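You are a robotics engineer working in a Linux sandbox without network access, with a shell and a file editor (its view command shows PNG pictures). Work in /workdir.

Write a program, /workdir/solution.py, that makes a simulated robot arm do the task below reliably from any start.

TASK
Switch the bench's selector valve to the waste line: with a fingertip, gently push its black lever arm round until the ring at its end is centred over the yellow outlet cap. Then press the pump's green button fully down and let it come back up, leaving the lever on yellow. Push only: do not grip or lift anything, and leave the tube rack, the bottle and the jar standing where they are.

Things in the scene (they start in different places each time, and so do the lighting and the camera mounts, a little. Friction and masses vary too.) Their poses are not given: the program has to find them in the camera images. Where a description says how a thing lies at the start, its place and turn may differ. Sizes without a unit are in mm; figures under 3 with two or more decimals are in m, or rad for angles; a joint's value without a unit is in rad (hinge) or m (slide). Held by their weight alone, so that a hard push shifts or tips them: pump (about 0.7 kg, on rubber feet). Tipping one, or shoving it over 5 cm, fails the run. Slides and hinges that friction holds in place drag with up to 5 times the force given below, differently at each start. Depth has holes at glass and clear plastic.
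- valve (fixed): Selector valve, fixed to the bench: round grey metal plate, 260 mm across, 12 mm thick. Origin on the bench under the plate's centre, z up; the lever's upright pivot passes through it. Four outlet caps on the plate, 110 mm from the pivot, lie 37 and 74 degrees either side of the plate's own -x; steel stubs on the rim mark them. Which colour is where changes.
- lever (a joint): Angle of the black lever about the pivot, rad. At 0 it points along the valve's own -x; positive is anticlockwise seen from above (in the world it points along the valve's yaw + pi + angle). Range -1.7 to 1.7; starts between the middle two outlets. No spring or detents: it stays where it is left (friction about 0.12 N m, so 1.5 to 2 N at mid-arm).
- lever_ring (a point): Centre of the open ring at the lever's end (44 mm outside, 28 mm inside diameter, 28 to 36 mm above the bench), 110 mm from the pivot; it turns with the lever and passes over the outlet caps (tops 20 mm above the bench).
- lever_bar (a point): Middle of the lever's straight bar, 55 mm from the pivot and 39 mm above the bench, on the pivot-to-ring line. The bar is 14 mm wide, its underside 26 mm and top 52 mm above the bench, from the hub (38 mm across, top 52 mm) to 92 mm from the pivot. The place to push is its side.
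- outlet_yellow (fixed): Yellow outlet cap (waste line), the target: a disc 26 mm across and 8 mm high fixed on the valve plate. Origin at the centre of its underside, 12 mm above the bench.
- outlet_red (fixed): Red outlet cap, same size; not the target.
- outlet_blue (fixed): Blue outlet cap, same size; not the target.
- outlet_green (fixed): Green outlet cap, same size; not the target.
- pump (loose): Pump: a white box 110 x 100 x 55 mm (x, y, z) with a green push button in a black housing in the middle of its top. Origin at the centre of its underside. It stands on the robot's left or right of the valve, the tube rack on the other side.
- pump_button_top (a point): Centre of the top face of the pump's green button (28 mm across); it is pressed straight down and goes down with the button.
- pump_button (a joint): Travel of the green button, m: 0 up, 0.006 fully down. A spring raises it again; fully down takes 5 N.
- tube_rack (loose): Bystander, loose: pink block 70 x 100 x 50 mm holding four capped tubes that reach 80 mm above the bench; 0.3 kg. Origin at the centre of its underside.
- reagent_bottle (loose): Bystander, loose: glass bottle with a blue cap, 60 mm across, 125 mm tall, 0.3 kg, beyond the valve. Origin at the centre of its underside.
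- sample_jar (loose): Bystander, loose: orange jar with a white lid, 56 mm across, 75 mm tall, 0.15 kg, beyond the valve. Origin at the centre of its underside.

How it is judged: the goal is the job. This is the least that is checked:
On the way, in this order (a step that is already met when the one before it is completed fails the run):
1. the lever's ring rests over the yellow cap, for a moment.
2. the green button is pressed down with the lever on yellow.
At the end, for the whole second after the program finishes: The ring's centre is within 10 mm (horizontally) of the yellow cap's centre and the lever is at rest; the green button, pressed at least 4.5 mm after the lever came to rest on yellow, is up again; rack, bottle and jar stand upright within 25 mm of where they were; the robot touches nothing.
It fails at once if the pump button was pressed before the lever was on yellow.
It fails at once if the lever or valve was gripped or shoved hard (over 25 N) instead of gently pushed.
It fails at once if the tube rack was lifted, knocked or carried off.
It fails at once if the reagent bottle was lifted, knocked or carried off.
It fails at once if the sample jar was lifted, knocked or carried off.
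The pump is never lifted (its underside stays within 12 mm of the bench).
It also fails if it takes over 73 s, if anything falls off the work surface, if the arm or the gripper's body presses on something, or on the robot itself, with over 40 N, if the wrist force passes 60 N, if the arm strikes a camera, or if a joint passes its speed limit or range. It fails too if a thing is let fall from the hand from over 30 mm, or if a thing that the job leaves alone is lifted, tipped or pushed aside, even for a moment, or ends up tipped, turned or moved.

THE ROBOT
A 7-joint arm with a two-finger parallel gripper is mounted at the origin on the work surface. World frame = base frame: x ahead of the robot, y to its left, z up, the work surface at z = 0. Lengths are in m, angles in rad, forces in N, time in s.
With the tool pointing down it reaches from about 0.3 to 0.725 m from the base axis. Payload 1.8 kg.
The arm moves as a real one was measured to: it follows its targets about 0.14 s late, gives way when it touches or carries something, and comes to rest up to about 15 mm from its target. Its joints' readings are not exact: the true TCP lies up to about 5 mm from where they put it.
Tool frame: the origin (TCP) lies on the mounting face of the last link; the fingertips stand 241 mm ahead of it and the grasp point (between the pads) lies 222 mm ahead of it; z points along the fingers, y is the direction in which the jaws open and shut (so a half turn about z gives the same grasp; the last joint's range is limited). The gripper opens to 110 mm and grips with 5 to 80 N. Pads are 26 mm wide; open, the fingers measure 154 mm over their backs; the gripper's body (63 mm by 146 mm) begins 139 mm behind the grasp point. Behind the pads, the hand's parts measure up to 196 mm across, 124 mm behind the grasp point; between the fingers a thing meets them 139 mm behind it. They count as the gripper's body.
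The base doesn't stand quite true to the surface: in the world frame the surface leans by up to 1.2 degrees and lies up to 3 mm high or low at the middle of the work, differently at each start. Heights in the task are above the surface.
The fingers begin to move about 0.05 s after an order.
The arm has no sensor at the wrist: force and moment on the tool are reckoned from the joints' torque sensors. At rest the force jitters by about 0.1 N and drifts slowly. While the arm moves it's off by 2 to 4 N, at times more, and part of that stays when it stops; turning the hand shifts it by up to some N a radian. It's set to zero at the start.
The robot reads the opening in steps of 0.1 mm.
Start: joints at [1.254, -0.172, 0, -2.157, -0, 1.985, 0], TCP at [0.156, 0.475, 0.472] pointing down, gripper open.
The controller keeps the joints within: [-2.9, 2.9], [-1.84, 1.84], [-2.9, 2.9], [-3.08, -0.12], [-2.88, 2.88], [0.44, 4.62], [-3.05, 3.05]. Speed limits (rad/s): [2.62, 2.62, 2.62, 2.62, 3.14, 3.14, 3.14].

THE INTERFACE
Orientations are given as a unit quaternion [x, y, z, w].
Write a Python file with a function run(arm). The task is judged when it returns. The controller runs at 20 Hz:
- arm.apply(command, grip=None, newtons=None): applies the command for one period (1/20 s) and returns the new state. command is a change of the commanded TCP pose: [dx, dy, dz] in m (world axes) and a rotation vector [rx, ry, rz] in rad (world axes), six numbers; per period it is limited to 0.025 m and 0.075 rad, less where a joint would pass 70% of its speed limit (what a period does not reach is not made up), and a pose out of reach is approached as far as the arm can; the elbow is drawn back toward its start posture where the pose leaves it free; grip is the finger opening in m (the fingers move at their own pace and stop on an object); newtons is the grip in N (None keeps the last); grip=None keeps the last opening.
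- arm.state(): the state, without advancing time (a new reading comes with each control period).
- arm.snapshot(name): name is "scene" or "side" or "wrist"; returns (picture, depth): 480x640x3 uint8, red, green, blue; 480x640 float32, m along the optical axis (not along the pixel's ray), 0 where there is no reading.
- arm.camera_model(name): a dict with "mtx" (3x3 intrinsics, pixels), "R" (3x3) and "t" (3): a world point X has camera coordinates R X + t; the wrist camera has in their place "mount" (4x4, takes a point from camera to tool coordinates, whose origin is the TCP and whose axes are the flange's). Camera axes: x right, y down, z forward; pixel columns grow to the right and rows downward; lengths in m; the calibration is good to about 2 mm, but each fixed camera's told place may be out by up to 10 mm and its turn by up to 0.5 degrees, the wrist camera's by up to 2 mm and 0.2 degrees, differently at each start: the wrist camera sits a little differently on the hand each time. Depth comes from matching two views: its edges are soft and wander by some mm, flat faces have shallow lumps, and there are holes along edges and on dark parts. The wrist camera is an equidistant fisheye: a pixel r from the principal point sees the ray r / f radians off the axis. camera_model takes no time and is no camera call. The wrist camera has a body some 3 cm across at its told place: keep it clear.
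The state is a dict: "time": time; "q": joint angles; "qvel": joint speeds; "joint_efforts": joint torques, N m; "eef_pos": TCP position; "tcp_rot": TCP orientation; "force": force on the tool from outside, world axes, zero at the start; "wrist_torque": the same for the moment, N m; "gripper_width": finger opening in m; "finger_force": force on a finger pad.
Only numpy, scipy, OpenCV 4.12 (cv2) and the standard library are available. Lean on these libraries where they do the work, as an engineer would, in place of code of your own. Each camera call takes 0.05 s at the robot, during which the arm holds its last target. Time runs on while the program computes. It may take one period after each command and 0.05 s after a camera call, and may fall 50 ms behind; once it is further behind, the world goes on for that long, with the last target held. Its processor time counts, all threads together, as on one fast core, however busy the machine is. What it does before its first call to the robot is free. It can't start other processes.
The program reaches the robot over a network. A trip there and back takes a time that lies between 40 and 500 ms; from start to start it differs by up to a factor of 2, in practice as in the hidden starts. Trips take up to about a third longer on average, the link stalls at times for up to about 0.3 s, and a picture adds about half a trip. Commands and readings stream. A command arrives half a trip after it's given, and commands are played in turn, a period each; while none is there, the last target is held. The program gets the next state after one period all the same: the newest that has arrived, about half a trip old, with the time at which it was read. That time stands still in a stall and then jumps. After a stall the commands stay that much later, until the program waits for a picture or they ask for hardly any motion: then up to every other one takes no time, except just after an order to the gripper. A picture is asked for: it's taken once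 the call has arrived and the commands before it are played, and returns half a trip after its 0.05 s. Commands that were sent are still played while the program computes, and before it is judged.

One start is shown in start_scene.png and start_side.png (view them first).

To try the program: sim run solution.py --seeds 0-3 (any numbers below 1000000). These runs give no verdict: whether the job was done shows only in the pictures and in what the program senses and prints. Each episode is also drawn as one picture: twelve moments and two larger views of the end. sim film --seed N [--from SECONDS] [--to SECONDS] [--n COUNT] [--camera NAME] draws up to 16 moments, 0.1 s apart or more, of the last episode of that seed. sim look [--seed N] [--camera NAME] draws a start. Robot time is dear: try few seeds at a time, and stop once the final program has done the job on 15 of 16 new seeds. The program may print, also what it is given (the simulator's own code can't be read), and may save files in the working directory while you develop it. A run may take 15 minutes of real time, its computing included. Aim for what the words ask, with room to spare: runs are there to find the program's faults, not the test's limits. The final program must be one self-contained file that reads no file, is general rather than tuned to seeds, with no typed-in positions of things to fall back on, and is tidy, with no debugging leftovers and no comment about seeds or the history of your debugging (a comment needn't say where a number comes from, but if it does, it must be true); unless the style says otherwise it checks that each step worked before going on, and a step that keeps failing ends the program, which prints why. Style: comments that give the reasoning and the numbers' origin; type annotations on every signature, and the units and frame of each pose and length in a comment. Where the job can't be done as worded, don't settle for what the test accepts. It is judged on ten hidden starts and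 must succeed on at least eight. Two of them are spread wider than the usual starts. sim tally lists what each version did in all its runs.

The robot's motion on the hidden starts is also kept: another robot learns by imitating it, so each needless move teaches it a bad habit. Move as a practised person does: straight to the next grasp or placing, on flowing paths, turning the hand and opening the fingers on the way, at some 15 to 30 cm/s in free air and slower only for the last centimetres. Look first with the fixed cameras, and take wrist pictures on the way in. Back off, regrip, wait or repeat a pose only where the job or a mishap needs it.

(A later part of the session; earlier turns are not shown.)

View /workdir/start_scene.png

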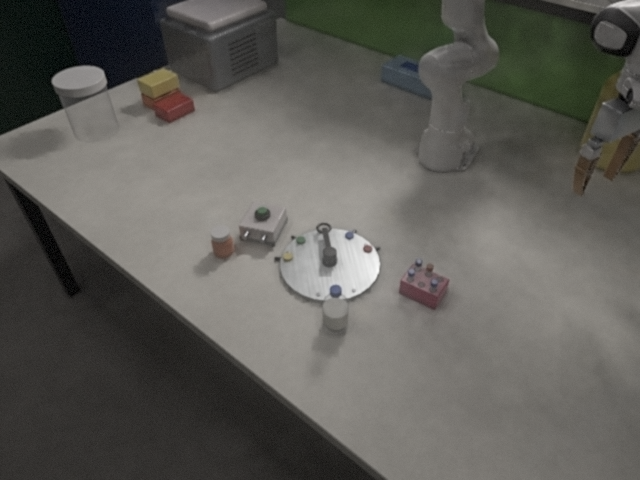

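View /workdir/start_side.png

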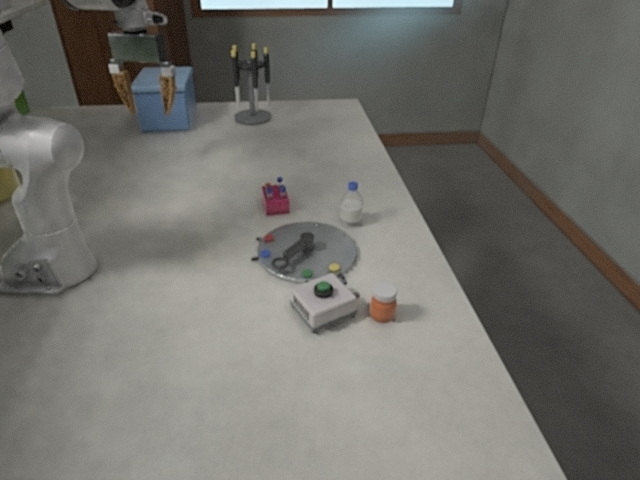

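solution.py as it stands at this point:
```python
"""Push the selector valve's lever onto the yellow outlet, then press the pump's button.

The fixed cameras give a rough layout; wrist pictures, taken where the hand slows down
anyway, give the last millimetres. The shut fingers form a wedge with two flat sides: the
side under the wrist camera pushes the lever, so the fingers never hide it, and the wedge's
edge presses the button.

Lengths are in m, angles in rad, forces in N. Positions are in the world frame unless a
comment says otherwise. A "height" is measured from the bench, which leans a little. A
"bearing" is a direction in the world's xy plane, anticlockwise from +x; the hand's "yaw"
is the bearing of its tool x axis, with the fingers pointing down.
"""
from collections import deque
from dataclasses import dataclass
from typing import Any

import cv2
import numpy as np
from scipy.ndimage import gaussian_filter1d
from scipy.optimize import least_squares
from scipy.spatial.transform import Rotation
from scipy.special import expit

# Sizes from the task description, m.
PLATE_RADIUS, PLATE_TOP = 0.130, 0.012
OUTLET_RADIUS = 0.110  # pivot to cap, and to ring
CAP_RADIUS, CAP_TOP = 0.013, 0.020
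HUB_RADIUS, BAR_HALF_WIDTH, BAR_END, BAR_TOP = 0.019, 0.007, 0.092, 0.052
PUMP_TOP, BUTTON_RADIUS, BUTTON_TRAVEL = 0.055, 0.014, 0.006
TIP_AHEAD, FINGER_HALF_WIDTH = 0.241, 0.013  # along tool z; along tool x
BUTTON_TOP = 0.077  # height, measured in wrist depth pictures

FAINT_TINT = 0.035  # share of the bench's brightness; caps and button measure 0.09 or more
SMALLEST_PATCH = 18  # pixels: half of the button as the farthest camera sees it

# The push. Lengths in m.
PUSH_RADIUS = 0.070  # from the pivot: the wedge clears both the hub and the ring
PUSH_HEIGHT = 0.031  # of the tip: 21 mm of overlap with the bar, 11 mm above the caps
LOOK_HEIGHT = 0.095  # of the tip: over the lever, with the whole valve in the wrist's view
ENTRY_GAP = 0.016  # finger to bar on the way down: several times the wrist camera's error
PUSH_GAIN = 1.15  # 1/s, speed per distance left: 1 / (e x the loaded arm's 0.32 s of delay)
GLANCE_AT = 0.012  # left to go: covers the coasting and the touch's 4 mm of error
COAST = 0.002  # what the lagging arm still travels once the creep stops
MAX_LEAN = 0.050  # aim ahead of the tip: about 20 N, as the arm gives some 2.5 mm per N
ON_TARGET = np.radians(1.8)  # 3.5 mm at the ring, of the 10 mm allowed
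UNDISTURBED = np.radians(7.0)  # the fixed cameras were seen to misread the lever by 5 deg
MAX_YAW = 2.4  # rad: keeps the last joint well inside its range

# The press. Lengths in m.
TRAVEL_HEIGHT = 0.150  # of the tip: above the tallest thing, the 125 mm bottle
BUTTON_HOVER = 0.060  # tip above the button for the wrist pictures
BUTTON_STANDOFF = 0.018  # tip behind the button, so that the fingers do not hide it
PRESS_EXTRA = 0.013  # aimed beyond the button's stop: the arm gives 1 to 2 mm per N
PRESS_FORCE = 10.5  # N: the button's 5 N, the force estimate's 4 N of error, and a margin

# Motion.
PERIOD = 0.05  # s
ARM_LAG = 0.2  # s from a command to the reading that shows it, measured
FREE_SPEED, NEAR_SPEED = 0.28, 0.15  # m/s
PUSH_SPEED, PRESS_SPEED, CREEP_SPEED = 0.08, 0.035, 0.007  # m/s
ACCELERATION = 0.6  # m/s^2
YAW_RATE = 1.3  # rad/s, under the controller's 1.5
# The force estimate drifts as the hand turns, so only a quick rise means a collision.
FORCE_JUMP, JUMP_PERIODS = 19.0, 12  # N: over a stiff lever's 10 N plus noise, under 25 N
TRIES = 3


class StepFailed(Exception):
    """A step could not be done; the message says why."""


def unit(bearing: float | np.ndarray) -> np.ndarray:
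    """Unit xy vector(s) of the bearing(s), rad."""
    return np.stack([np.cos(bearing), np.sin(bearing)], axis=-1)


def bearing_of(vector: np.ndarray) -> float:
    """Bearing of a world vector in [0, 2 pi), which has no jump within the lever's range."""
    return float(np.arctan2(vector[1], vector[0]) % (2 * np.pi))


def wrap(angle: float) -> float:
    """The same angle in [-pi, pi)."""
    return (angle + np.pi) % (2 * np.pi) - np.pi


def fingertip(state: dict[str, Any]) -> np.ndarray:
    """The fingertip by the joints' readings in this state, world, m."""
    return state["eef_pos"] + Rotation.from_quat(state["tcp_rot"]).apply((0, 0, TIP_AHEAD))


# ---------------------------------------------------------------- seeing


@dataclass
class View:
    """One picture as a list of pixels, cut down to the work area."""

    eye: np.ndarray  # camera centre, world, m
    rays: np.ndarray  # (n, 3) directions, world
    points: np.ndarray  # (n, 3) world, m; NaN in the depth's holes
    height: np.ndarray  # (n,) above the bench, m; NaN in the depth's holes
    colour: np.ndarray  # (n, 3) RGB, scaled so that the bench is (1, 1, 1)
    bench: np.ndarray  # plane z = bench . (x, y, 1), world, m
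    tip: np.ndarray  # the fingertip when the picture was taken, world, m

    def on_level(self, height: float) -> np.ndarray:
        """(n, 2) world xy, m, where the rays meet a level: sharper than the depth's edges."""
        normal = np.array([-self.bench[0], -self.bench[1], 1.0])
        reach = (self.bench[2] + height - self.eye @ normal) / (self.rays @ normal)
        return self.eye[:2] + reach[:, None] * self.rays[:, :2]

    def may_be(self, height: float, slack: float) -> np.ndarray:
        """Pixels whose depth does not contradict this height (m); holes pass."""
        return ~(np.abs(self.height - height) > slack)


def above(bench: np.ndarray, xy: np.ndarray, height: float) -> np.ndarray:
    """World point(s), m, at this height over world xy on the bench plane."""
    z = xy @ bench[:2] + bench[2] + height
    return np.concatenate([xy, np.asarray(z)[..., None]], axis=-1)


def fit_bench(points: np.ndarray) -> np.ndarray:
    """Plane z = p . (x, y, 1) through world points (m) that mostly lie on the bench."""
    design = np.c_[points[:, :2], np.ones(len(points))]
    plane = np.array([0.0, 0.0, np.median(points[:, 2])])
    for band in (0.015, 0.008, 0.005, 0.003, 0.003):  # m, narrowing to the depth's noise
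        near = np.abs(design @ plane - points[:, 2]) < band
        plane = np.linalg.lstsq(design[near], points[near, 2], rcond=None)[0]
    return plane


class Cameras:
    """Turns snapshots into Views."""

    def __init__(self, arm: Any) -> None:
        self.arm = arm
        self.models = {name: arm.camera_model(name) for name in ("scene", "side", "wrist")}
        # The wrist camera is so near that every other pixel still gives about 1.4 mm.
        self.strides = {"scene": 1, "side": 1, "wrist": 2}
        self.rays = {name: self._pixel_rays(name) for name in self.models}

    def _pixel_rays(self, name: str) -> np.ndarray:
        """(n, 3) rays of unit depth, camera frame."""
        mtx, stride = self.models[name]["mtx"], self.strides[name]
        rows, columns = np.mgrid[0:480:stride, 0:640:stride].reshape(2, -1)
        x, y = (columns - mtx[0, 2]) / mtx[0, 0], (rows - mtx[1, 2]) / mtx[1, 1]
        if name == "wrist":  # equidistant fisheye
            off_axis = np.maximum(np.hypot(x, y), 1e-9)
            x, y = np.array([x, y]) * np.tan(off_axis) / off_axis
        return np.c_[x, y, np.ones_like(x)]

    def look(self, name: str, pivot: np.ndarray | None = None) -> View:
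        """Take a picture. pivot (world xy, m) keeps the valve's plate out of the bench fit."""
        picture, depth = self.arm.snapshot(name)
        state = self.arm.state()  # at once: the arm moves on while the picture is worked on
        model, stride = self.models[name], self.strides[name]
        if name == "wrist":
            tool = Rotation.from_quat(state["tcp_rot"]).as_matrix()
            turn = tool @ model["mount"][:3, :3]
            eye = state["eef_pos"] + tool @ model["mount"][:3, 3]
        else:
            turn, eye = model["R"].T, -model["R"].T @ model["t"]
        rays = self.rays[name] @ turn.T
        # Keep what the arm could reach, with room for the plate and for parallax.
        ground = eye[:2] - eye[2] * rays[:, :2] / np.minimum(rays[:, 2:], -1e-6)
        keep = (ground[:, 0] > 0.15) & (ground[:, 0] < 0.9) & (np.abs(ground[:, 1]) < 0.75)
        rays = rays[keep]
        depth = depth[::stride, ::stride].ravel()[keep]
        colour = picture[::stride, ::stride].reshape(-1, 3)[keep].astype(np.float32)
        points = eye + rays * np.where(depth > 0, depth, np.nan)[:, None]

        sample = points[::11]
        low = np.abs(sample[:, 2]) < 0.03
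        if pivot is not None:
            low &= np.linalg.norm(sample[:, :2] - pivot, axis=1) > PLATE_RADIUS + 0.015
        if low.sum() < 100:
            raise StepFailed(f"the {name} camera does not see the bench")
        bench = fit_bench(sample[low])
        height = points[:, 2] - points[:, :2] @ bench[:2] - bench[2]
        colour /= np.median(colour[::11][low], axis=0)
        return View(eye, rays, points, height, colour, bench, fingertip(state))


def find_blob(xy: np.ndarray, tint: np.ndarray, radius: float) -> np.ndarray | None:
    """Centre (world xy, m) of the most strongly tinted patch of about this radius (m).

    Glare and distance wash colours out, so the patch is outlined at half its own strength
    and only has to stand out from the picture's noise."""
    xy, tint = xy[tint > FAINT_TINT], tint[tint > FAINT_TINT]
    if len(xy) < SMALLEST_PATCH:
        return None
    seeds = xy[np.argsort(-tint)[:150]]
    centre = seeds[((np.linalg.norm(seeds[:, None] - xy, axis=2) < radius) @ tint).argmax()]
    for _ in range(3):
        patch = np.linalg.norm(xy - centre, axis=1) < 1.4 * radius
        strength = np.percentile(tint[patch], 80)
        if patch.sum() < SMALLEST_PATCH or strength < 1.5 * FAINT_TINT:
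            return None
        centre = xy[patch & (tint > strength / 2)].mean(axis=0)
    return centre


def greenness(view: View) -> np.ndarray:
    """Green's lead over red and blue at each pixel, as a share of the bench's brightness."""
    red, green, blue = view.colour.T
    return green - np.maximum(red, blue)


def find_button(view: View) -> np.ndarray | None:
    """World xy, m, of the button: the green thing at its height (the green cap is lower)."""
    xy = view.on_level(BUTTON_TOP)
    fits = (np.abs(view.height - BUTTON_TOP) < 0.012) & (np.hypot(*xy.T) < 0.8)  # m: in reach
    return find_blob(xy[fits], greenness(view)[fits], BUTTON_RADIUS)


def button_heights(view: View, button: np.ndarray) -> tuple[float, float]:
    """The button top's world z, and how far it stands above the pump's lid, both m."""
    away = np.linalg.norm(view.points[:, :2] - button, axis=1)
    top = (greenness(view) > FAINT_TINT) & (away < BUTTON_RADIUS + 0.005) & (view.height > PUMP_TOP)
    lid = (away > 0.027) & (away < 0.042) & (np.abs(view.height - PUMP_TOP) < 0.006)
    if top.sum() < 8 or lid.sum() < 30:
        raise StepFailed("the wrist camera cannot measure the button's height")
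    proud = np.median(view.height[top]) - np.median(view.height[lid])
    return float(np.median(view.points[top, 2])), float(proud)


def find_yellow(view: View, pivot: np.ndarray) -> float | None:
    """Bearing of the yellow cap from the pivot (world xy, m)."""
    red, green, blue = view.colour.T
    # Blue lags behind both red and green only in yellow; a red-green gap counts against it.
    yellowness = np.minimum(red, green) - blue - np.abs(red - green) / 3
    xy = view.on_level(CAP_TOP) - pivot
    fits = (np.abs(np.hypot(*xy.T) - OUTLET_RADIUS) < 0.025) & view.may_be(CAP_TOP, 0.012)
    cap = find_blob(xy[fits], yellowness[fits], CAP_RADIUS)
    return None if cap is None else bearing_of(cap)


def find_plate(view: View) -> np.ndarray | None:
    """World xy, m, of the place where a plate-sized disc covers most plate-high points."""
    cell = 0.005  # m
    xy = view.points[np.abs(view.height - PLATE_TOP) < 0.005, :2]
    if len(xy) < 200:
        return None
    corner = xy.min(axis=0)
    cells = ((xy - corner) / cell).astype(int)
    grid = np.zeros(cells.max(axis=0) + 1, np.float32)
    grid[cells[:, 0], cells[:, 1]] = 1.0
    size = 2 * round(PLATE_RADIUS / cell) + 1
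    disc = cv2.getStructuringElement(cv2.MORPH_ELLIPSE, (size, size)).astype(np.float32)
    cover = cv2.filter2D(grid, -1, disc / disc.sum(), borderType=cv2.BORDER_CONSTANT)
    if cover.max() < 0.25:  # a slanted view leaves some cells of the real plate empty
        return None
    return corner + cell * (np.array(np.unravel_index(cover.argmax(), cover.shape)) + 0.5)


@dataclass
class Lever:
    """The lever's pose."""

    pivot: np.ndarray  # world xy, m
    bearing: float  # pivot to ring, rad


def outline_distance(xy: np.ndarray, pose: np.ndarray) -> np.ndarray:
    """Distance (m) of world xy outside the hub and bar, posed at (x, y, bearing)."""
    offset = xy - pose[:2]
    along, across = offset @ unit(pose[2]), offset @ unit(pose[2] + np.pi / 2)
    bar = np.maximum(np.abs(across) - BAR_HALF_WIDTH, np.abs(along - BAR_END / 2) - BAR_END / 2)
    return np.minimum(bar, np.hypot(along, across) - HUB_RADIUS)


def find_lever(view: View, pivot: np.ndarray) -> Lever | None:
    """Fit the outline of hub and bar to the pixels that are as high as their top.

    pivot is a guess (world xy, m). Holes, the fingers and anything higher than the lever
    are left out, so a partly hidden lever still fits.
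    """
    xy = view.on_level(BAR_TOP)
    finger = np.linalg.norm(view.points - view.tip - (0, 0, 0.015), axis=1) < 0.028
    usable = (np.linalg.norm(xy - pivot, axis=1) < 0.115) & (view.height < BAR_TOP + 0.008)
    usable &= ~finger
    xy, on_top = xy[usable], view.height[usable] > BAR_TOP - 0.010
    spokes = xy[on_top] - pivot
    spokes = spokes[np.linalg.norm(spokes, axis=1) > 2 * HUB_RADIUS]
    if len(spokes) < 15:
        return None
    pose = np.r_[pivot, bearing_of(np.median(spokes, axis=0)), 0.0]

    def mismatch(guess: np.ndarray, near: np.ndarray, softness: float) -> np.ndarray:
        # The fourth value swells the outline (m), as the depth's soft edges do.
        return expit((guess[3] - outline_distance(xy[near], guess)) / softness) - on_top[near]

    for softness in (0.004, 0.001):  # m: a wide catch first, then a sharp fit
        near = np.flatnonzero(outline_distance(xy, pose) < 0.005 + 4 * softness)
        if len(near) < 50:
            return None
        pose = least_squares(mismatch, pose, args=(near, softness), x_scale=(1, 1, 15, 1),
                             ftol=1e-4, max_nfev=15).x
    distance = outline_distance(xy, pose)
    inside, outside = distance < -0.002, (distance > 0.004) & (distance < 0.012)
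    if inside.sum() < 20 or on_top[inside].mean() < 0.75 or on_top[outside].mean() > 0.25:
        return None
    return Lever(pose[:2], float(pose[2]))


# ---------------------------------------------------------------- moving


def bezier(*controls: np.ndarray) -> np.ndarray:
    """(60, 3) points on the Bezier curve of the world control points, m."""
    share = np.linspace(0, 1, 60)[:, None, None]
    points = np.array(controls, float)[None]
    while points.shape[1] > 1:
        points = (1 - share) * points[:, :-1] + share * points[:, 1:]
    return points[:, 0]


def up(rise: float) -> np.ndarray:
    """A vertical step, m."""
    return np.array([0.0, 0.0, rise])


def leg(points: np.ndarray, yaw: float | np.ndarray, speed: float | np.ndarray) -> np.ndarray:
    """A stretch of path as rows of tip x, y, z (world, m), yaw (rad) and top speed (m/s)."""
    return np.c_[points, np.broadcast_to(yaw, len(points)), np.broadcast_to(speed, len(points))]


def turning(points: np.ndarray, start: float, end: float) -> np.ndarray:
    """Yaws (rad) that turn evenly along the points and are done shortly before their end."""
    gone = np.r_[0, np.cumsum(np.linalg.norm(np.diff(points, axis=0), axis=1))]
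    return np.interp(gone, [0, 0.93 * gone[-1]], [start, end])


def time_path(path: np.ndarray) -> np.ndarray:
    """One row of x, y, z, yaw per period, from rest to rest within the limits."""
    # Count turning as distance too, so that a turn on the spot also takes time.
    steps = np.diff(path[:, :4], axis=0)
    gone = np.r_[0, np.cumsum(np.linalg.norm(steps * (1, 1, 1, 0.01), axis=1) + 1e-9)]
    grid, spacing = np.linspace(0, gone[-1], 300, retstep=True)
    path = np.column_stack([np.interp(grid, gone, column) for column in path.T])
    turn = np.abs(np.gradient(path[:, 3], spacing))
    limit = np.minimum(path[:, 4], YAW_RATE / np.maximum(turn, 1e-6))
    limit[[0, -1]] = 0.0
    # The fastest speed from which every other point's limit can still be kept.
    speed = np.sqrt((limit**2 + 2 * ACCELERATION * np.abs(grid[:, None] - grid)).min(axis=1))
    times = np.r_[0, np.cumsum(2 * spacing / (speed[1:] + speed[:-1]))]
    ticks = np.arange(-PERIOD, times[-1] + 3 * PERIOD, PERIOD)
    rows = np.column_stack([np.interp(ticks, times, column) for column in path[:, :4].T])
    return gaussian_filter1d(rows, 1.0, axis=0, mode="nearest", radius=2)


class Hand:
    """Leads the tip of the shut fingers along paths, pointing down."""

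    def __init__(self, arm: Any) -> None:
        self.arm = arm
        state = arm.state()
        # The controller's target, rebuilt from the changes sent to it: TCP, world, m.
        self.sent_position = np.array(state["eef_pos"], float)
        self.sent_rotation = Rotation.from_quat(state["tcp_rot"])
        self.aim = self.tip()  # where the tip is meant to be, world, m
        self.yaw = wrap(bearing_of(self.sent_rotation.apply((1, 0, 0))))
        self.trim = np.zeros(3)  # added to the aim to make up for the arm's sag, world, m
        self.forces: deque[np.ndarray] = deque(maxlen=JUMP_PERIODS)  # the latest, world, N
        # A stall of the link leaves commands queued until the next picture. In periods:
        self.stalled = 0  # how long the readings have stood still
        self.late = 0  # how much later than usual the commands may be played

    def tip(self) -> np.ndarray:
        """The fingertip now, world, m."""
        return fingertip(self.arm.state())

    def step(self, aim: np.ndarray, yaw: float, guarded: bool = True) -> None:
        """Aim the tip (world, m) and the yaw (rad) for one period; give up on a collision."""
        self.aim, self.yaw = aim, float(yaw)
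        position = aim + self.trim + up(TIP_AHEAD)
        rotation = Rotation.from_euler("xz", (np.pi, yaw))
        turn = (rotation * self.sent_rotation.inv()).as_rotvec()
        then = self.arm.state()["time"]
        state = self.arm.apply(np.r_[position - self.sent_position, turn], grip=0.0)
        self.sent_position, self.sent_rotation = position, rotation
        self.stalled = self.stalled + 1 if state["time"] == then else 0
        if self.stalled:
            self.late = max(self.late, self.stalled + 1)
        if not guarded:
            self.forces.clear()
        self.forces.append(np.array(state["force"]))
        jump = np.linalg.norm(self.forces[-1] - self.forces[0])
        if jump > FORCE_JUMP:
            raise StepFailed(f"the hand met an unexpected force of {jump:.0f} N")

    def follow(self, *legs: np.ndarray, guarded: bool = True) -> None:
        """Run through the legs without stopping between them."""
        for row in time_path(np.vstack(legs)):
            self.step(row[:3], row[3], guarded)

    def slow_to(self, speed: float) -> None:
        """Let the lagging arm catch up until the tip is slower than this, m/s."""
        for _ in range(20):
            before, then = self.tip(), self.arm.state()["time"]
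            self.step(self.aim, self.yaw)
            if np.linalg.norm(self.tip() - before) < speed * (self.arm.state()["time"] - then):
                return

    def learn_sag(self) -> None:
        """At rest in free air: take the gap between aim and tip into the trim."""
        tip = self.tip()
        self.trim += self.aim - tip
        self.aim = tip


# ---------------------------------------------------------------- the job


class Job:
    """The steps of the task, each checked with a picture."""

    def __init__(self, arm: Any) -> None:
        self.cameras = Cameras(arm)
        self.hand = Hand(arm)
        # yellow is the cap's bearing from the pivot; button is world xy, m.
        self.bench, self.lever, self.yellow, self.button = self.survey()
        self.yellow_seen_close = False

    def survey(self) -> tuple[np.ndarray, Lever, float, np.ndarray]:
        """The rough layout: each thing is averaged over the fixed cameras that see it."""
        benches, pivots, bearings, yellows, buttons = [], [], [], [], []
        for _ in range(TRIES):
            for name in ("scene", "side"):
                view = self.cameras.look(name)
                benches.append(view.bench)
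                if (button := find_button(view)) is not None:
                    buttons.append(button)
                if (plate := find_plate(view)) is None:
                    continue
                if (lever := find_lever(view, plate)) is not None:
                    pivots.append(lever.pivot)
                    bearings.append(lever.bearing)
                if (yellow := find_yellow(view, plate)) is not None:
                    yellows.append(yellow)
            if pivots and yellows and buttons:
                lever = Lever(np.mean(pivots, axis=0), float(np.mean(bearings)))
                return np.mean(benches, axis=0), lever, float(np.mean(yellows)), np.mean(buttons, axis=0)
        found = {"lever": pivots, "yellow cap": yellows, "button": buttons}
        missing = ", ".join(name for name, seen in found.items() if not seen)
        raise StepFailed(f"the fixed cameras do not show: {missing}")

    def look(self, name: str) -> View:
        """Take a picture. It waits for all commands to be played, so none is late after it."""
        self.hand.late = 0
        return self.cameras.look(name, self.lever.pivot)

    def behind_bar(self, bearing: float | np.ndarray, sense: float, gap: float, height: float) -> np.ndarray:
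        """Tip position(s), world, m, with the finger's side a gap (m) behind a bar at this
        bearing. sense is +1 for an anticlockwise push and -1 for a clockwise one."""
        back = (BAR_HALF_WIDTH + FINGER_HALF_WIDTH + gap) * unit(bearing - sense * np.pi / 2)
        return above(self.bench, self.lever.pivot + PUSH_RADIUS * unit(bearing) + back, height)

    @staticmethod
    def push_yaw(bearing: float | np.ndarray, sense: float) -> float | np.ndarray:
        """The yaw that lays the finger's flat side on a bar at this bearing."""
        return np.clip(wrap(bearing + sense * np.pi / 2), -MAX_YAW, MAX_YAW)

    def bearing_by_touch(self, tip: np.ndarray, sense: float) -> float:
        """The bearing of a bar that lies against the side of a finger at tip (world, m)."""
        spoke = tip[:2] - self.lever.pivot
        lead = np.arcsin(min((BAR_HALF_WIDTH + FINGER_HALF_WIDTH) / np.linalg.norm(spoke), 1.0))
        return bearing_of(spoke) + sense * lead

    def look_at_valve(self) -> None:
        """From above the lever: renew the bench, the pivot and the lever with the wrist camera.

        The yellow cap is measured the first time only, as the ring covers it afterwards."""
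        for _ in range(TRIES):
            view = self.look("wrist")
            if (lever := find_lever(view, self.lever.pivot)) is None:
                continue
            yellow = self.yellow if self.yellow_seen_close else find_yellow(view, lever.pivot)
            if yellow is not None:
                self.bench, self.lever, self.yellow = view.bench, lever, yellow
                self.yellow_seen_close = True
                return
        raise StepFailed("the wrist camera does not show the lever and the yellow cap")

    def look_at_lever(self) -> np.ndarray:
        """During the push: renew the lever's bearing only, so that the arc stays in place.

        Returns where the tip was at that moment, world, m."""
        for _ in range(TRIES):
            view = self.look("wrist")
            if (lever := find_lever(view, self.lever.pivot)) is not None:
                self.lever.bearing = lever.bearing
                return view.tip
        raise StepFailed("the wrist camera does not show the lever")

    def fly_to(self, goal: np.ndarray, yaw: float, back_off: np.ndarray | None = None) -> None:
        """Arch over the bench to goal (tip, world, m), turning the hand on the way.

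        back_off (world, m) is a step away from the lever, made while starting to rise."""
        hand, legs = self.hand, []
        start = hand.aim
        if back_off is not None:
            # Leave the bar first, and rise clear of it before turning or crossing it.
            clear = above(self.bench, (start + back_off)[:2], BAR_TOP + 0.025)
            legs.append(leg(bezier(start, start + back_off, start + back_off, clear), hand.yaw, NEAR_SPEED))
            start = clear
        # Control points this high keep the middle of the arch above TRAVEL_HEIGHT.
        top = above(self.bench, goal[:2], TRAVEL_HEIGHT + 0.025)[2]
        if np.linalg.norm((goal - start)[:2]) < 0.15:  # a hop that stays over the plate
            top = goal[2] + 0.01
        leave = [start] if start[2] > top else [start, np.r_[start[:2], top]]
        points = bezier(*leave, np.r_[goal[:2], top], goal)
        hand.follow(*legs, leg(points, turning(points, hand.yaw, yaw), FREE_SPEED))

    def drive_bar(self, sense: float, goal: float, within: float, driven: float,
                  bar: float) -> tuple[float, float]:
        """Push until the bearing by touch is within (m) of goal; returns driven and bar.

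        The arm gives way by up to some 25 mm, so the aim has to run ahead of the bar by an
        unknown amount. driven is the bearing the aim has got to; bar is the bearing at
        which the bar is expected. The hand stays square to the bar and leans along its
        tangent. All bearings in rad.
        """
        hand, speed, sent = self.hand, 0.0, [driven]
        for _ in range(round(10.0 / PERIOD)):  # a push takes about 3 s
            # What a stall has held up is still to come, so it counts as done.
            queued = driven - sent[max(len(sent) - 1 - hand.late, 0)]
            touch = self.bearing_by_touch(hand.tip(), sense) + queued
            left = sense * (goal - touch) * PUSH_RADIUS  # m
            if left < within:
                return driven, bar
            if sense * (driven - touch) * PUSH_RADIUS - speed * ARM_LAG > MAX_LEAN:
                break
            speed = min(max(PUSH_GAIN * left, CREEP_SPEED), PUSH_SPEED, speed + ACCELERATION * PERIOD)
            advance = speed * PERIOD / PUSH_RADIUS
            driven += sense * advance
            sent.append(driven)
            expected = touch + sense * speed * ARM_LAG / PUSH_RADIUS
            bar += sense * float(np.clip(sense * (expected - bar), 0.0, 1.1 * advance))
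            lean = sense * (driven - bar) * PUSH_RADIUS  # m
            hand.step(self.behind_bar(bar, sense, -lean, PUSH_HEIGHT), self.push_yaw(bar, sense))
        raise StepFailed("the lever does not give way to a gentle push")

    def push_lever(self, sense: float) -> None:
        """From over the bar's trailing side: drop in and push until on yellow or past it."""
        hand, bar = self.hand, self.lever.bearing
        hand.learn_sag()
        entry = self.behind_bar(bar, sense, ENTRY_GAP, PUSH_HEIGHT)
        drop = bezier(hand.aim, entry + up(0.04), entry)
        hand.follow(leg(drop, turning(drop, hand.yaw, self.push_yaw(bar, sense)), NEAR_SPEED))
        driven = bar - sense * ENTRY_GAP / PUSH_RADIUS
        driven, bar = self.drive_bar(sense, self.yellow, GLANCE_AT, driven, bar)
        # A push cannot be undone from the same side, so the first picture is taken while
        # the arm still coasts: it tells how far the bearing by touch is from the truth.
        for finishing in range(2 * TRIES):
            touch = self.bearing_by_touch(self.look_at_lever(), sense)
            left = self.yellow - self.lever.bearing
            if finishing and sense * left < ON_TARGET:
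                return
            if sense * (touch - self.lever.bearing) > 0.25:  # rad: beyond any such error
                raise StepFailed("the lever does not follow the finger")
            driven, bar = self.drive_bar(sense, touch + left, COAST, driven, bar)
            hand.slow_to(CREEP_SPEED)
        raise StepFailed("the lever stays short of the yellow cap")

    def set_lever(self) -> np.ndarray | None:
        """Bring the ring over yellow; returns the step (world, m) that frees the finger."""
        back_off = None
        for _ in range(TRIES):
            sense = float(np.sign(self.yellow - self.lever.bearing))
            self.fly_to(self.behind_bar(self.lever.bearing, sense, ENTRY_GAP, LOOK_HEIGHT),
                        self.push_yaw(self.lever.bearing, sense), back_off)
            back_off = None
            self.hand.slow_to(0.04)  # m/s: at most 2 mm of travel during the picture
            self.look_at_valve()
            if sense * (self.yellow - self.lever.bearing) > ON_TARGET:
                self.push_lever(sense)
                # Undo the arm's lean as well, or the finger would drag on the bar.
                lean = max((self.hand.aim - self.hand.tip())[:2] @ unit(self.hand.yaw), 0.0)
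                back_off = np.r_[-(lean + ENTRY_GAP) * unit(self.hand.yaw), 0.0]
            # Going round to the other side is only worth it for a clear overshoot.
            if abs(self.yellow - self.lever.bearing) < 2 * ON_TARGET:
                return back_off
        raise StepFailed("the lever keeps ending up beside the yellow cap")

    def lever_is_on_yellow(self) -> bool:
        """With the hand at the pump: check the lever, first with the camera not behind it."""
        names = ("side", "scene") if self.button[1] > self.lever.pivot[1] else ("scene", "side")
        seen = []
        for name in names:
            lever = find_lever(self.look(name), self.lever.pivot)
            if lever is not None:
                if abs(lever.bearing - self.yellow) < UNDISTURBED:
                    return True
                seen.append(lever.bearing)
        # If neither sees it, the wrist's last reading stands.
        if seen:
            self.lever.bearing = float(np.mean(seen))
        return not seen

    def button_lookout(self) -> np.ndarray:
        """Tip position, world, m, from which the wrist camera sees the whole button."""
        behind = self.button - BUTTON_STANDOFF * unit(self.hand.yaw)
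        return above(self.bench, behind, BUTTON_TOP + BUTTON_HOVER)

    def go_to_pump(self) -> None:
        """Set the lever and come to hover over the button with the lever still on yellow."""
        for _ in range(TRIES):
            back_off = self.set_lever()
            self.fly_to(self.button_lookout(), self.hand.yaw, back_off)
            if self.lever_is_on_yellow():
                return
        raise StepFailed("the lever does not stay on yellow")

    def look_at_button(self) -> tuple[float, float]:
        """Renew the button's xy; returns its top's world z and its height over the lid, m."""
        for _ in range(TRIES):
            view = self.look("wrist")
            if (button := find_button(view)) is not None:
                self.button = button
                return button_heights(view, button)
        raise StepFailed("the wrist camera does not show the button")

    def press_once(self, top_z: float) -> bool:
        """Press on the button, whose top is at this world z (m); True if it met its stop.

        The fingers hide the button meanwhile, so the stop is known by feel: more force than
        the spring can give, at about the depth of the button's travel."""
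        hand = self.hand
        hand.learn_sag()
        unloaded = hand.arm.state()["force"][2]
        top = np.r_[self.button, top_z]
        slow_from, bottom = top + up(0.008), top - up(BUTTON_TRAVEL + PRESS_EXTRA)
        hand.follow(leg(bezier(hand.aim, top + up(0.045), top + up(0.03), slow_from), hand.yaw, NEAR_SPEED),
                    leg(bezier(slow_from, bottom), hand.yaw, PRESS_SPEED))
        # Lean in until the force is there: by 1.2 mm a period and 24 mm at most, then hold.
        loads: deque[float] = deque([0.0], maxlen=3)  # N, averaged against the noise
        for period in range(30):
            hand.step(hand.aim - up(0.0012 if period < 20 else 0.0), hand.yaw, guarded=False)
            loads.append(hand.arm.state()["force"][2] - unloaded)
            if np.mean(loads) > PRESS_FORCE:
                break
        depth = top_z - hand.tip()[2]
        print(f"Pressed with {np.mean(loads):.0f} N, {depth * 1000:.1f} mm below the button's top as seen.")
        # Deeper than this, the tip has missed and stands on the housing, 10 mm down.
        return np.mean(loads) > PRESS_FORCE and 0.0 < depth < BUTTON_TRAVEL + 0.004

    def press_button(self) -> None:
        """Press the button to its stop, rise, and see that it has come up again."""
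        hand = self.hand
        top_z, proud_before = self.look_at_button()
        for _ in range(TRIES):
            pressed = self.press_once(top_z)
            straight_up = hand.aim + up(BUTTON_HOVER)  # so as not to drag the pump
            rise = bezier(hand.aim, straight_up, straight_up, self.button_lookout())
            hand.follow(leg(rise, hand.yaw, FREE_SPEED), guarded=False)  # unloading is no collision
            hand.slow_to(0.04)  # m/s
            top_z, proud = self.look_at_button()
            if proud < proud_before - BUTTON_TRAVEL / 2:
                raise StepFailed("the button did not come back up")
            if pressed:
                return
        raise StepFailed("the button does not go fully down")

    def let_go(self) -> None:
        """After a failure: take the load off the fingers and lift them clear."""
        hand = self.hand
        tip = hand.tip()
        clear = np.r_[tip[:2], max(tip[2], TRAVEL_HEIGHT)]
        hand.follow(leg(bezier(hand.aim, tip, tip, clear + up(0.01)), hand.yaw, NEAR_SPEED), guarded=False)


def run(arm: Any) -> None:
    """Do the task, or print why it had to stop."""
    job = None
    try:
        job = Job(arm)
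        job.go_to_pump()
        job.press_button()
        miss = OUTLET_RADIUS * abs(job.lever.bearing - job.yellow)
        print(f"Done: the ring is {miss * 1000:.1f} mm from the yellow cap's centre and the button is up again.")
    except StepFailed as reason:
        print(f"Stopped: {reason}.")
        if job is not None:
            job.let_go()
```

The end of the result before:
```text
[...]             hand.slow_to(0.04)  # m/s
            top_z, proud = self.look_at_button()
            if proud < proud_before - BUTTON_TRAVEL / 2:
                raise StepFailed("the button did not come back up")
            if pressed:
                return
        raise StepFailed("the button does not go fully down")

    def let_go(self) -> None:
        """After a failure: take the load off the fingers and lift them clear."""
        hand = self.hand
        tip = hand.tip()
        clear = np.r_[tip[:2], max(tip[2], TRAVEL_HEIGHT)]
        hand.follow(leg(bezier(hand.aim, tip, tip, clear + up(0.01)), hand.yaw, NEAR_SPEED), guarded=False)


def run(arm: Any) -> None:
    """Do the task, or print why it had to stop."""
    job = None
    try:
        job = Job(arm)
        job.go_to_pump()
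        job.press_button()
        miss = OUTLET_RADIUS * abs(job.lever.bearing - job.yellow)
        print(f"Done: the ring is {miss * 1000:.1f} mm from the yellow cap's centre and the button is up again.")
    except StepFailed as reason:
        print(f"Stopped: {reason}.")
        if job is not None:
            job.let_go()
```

```bash
cd /workdir; cat > ed.py <<'E'
s=open('solution.py').read()
def rep(a,b,n=1):
    global s
    assert s.count(a)==n,(a,s.count(a))
    s=s.replace(a,b)
rep('''    def push_yaw(bearing: float | np.ndarray, sense: float) -> float | np.ndarray:''','''    def push_yaw(bearing: float, sense: float) -> float:''')
rep("        return np.clip(wrap(bearing + sense * np.pi / 2), -MAX_YAW, MAX_YAW)","        # A bar that points at the robot (bearing pi) is pushed at a yaw of -sense * pi / 2.\n        return float(np.clip(bearing - np.pi - sense * np.pi / 2, -MAX_YAW, MAX_YAW))")
rep("def behind_bar(self, bearing: float | np.ndarray,","def behind_bar(self, bearing: float,")
rep("Tip position(s), world, m, with","Tip position, world, m, with")
rep('''def unit(bearing: float | np.ndarray) -> np.ndarray:
    """Unit xy vector(s) of the bearing(s), rad."""
    return np.stack([np.cos(bearing), np.sin(bearing)], axis=-1)''','''def unit(bearing: float) -> np.ndarray:
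    """Unit world xy vector of the bearing, rad."""
    return np.array([np.cos(bearing), np.sin(bearing)])''')
rep('''    """World point(s), m, at this height over world xy on the bench plane."""
    z = xy @ bench[:2] + bench[2] + height
    return np.concatenate([xy, np.asarray(z)[..., None]], axis=-1)''','''    """World point, m, at this height (m) over world xy on the bench plane."""
    return np.r_[xy, xy @ bench[:2] + bench[2] + height]''')
rep('''                lean = max((self.hand.aim - self.hand.tip())[:2] @ unit(self.hand.yaw), 0.0)
                back_off = np.r_[-(lean + ENTRY_GAP) * unit(self.hand.yaw), 0.0]''','''                ahead = np.r_[unit(self.lever.bearing + sense * np.pi / 2), 0.0]
                lean = max((self.hand.aim - self.hand.tip()) @ ahead, 0.0)  # m
                back_off = -(lean + ENTRY_GAP) * ahead''')
rep('''def wrap(angle: float) -> float:
    """The same angle in [-pi, pi)."""
    return (angle + np.pi) % (2 * np.pi) - np.pi


''','')
rep("wrap(bearing_of(self.sent_rotation.apply((1, 0, 0))))",'float(self.sent_rotation.as_euler("xyz")[2])')
rep("the touch's 4 mm of error","the touch's error of up to 5 mm")
t="TRAVEL_HEIGHT = 0.150  # of the tip: above the tallest thing, the 125 mm bottle\n"
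rep(t,"");rep("PERIOD = 0.05  # s\n","PERIOD = 0.05  # s\n"+t.replace("# of the tip","# m, of the tip"))
rep("The steps of the task, each checked with a picture.","The steps of the task, each checked before the next.")
open('solution.py','w').write(s)
E
python3 ed.py; python3 -c "
import solution as S,pickle,glob,off
D=pickle.load(open(glob.glob('data/run*')[0],'rb'));a=off.Fake(D);a.sh=D['shots'][0];print(S.Hand(a).yaw)"; sim run solution.py --seeds 100-107
```

```text
1.2526944203924952
seed 100: ran (15.97 s, 0.76 s of it while the program computed)
  peaks (forces smoothed over 0.04 s; joint_speed as a share of its limit): {'wrist_N': 13.29, 'joint_speed': 0.28}
  printed:
    Pressed with 13 N, 4.9 mm below the button's top as seen.
    Done: the ring is 0.3 mm from the yellow cap's centre and the button is up again.
seed 101: ran (16.7 s, 0.77 s of it while the program computed)
  peaks (forces smoothed over 0.04 s; joint_speed as a share of its limit): {'wrist_N': 15.76, 'joint_speed': 0.26}
  printed:
    Pressed with 11 N, 7.5 mm below the button's top as seen.
    Done: the ring is 0.3 mm from the yellow cap's centre and the button is up again.
seed 102: ran (15.88 s, 0.72 s of it while the program computed)
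  peaks (forces smoothed over 0.04 s; joint_speed as a share of its limit): {'wrist_N': 14.31, 'joint_speed': 0.33}
  printed:
    Pressed with 11 N, 3.4 mm below the button's top as seen.
    Done: the ring is 1.3 mm from the yellow cap's centre and the button is up again.
seed 103: ran (15.48 s, 0.42 s of it while the program computed)
  peaks (forces smoothed over 0.04 s; joint_speed as a share of its limit): {'wrist_N': 15.04, 'joint_speed': 0.31}
  printed:
    Pressed with 11 N, 5.3 mm below the button's top as seen.
    Done: the ring is 1.8 mm from the yellow cap's centre and the button is up again.
seed 104: ran (14.87 s, 0.1 s of it while the program computed)
  peaks (forces smoothed over 0.04 s; joint_speed as a share of its limit): {'wrist_N': 14.58, 'joint_speed': 0.3}
  printed:
    Pressed with 11 N, 6.1 mm below the button's top as seen.
    Done: the ring is 1.7 mm from the yellow cap's centre and the button is up again.
seed 105: ran (14.51 s, 0.31 s of it while the program computed)
  peaks (forces smoothed over 0.04 s; joint_speed as a share of its limit): {'wrist_N': 14.21, 'joint_speed': 0.34}
  printed:
    Pressed with 11 N, 5.2 mm below the button's top as seen.
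    Done: the ring is 0.5 mm from the yellow cap's centre and the button is up again.
seed 106: ran (16.06 s, 0.34 s of it while the program computed)
  peaks (forces smoothed over 0.04 s; joint_speed as a share of its limit): {'wrist_N': 11.66, 'joint_speed': 0.35}
  printed:
    Pressed with 11 N, 5.5 mm below the button's top as seen.
    Done: the ring is 1.2 mm from the yellow cap's centre and the button is up again.
seed 107: ran (14.51 s, 0.18 s of it while the program computed)
  peaks (forces smoothed over 0.04 s; joint_speed as a share of its limit): {'wrist_N': 12.38, 'joint_speed': 0.26}
  printed:
    Pressed with 11 N, 4.4 mm below the button's top as seen.
    Done: the ring is 1.1 mm from the yellow cap's centre and the button is up again.
seed 100 drawn, picture: /workdir/pics/film_28_100.png
seed 101 drawn, picture: /workdir/pics/film_28_101.png
seed 102 drawn, picture: /workdir/pics/film_28_102.png
seed 103 drawn, picture: /workdir/pics/film_28_103.png
seed 104 drawn, picture: /workdir/pics/film_28_104.png
seed 105 drawn, picture: /workdir/pics/film_28_105.png
seed 106 drawn, picture: /workdir/pics/film_28_106.png
seed 107 drawn, picture: /workdir/pics/film_28_107.png
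8 run
```

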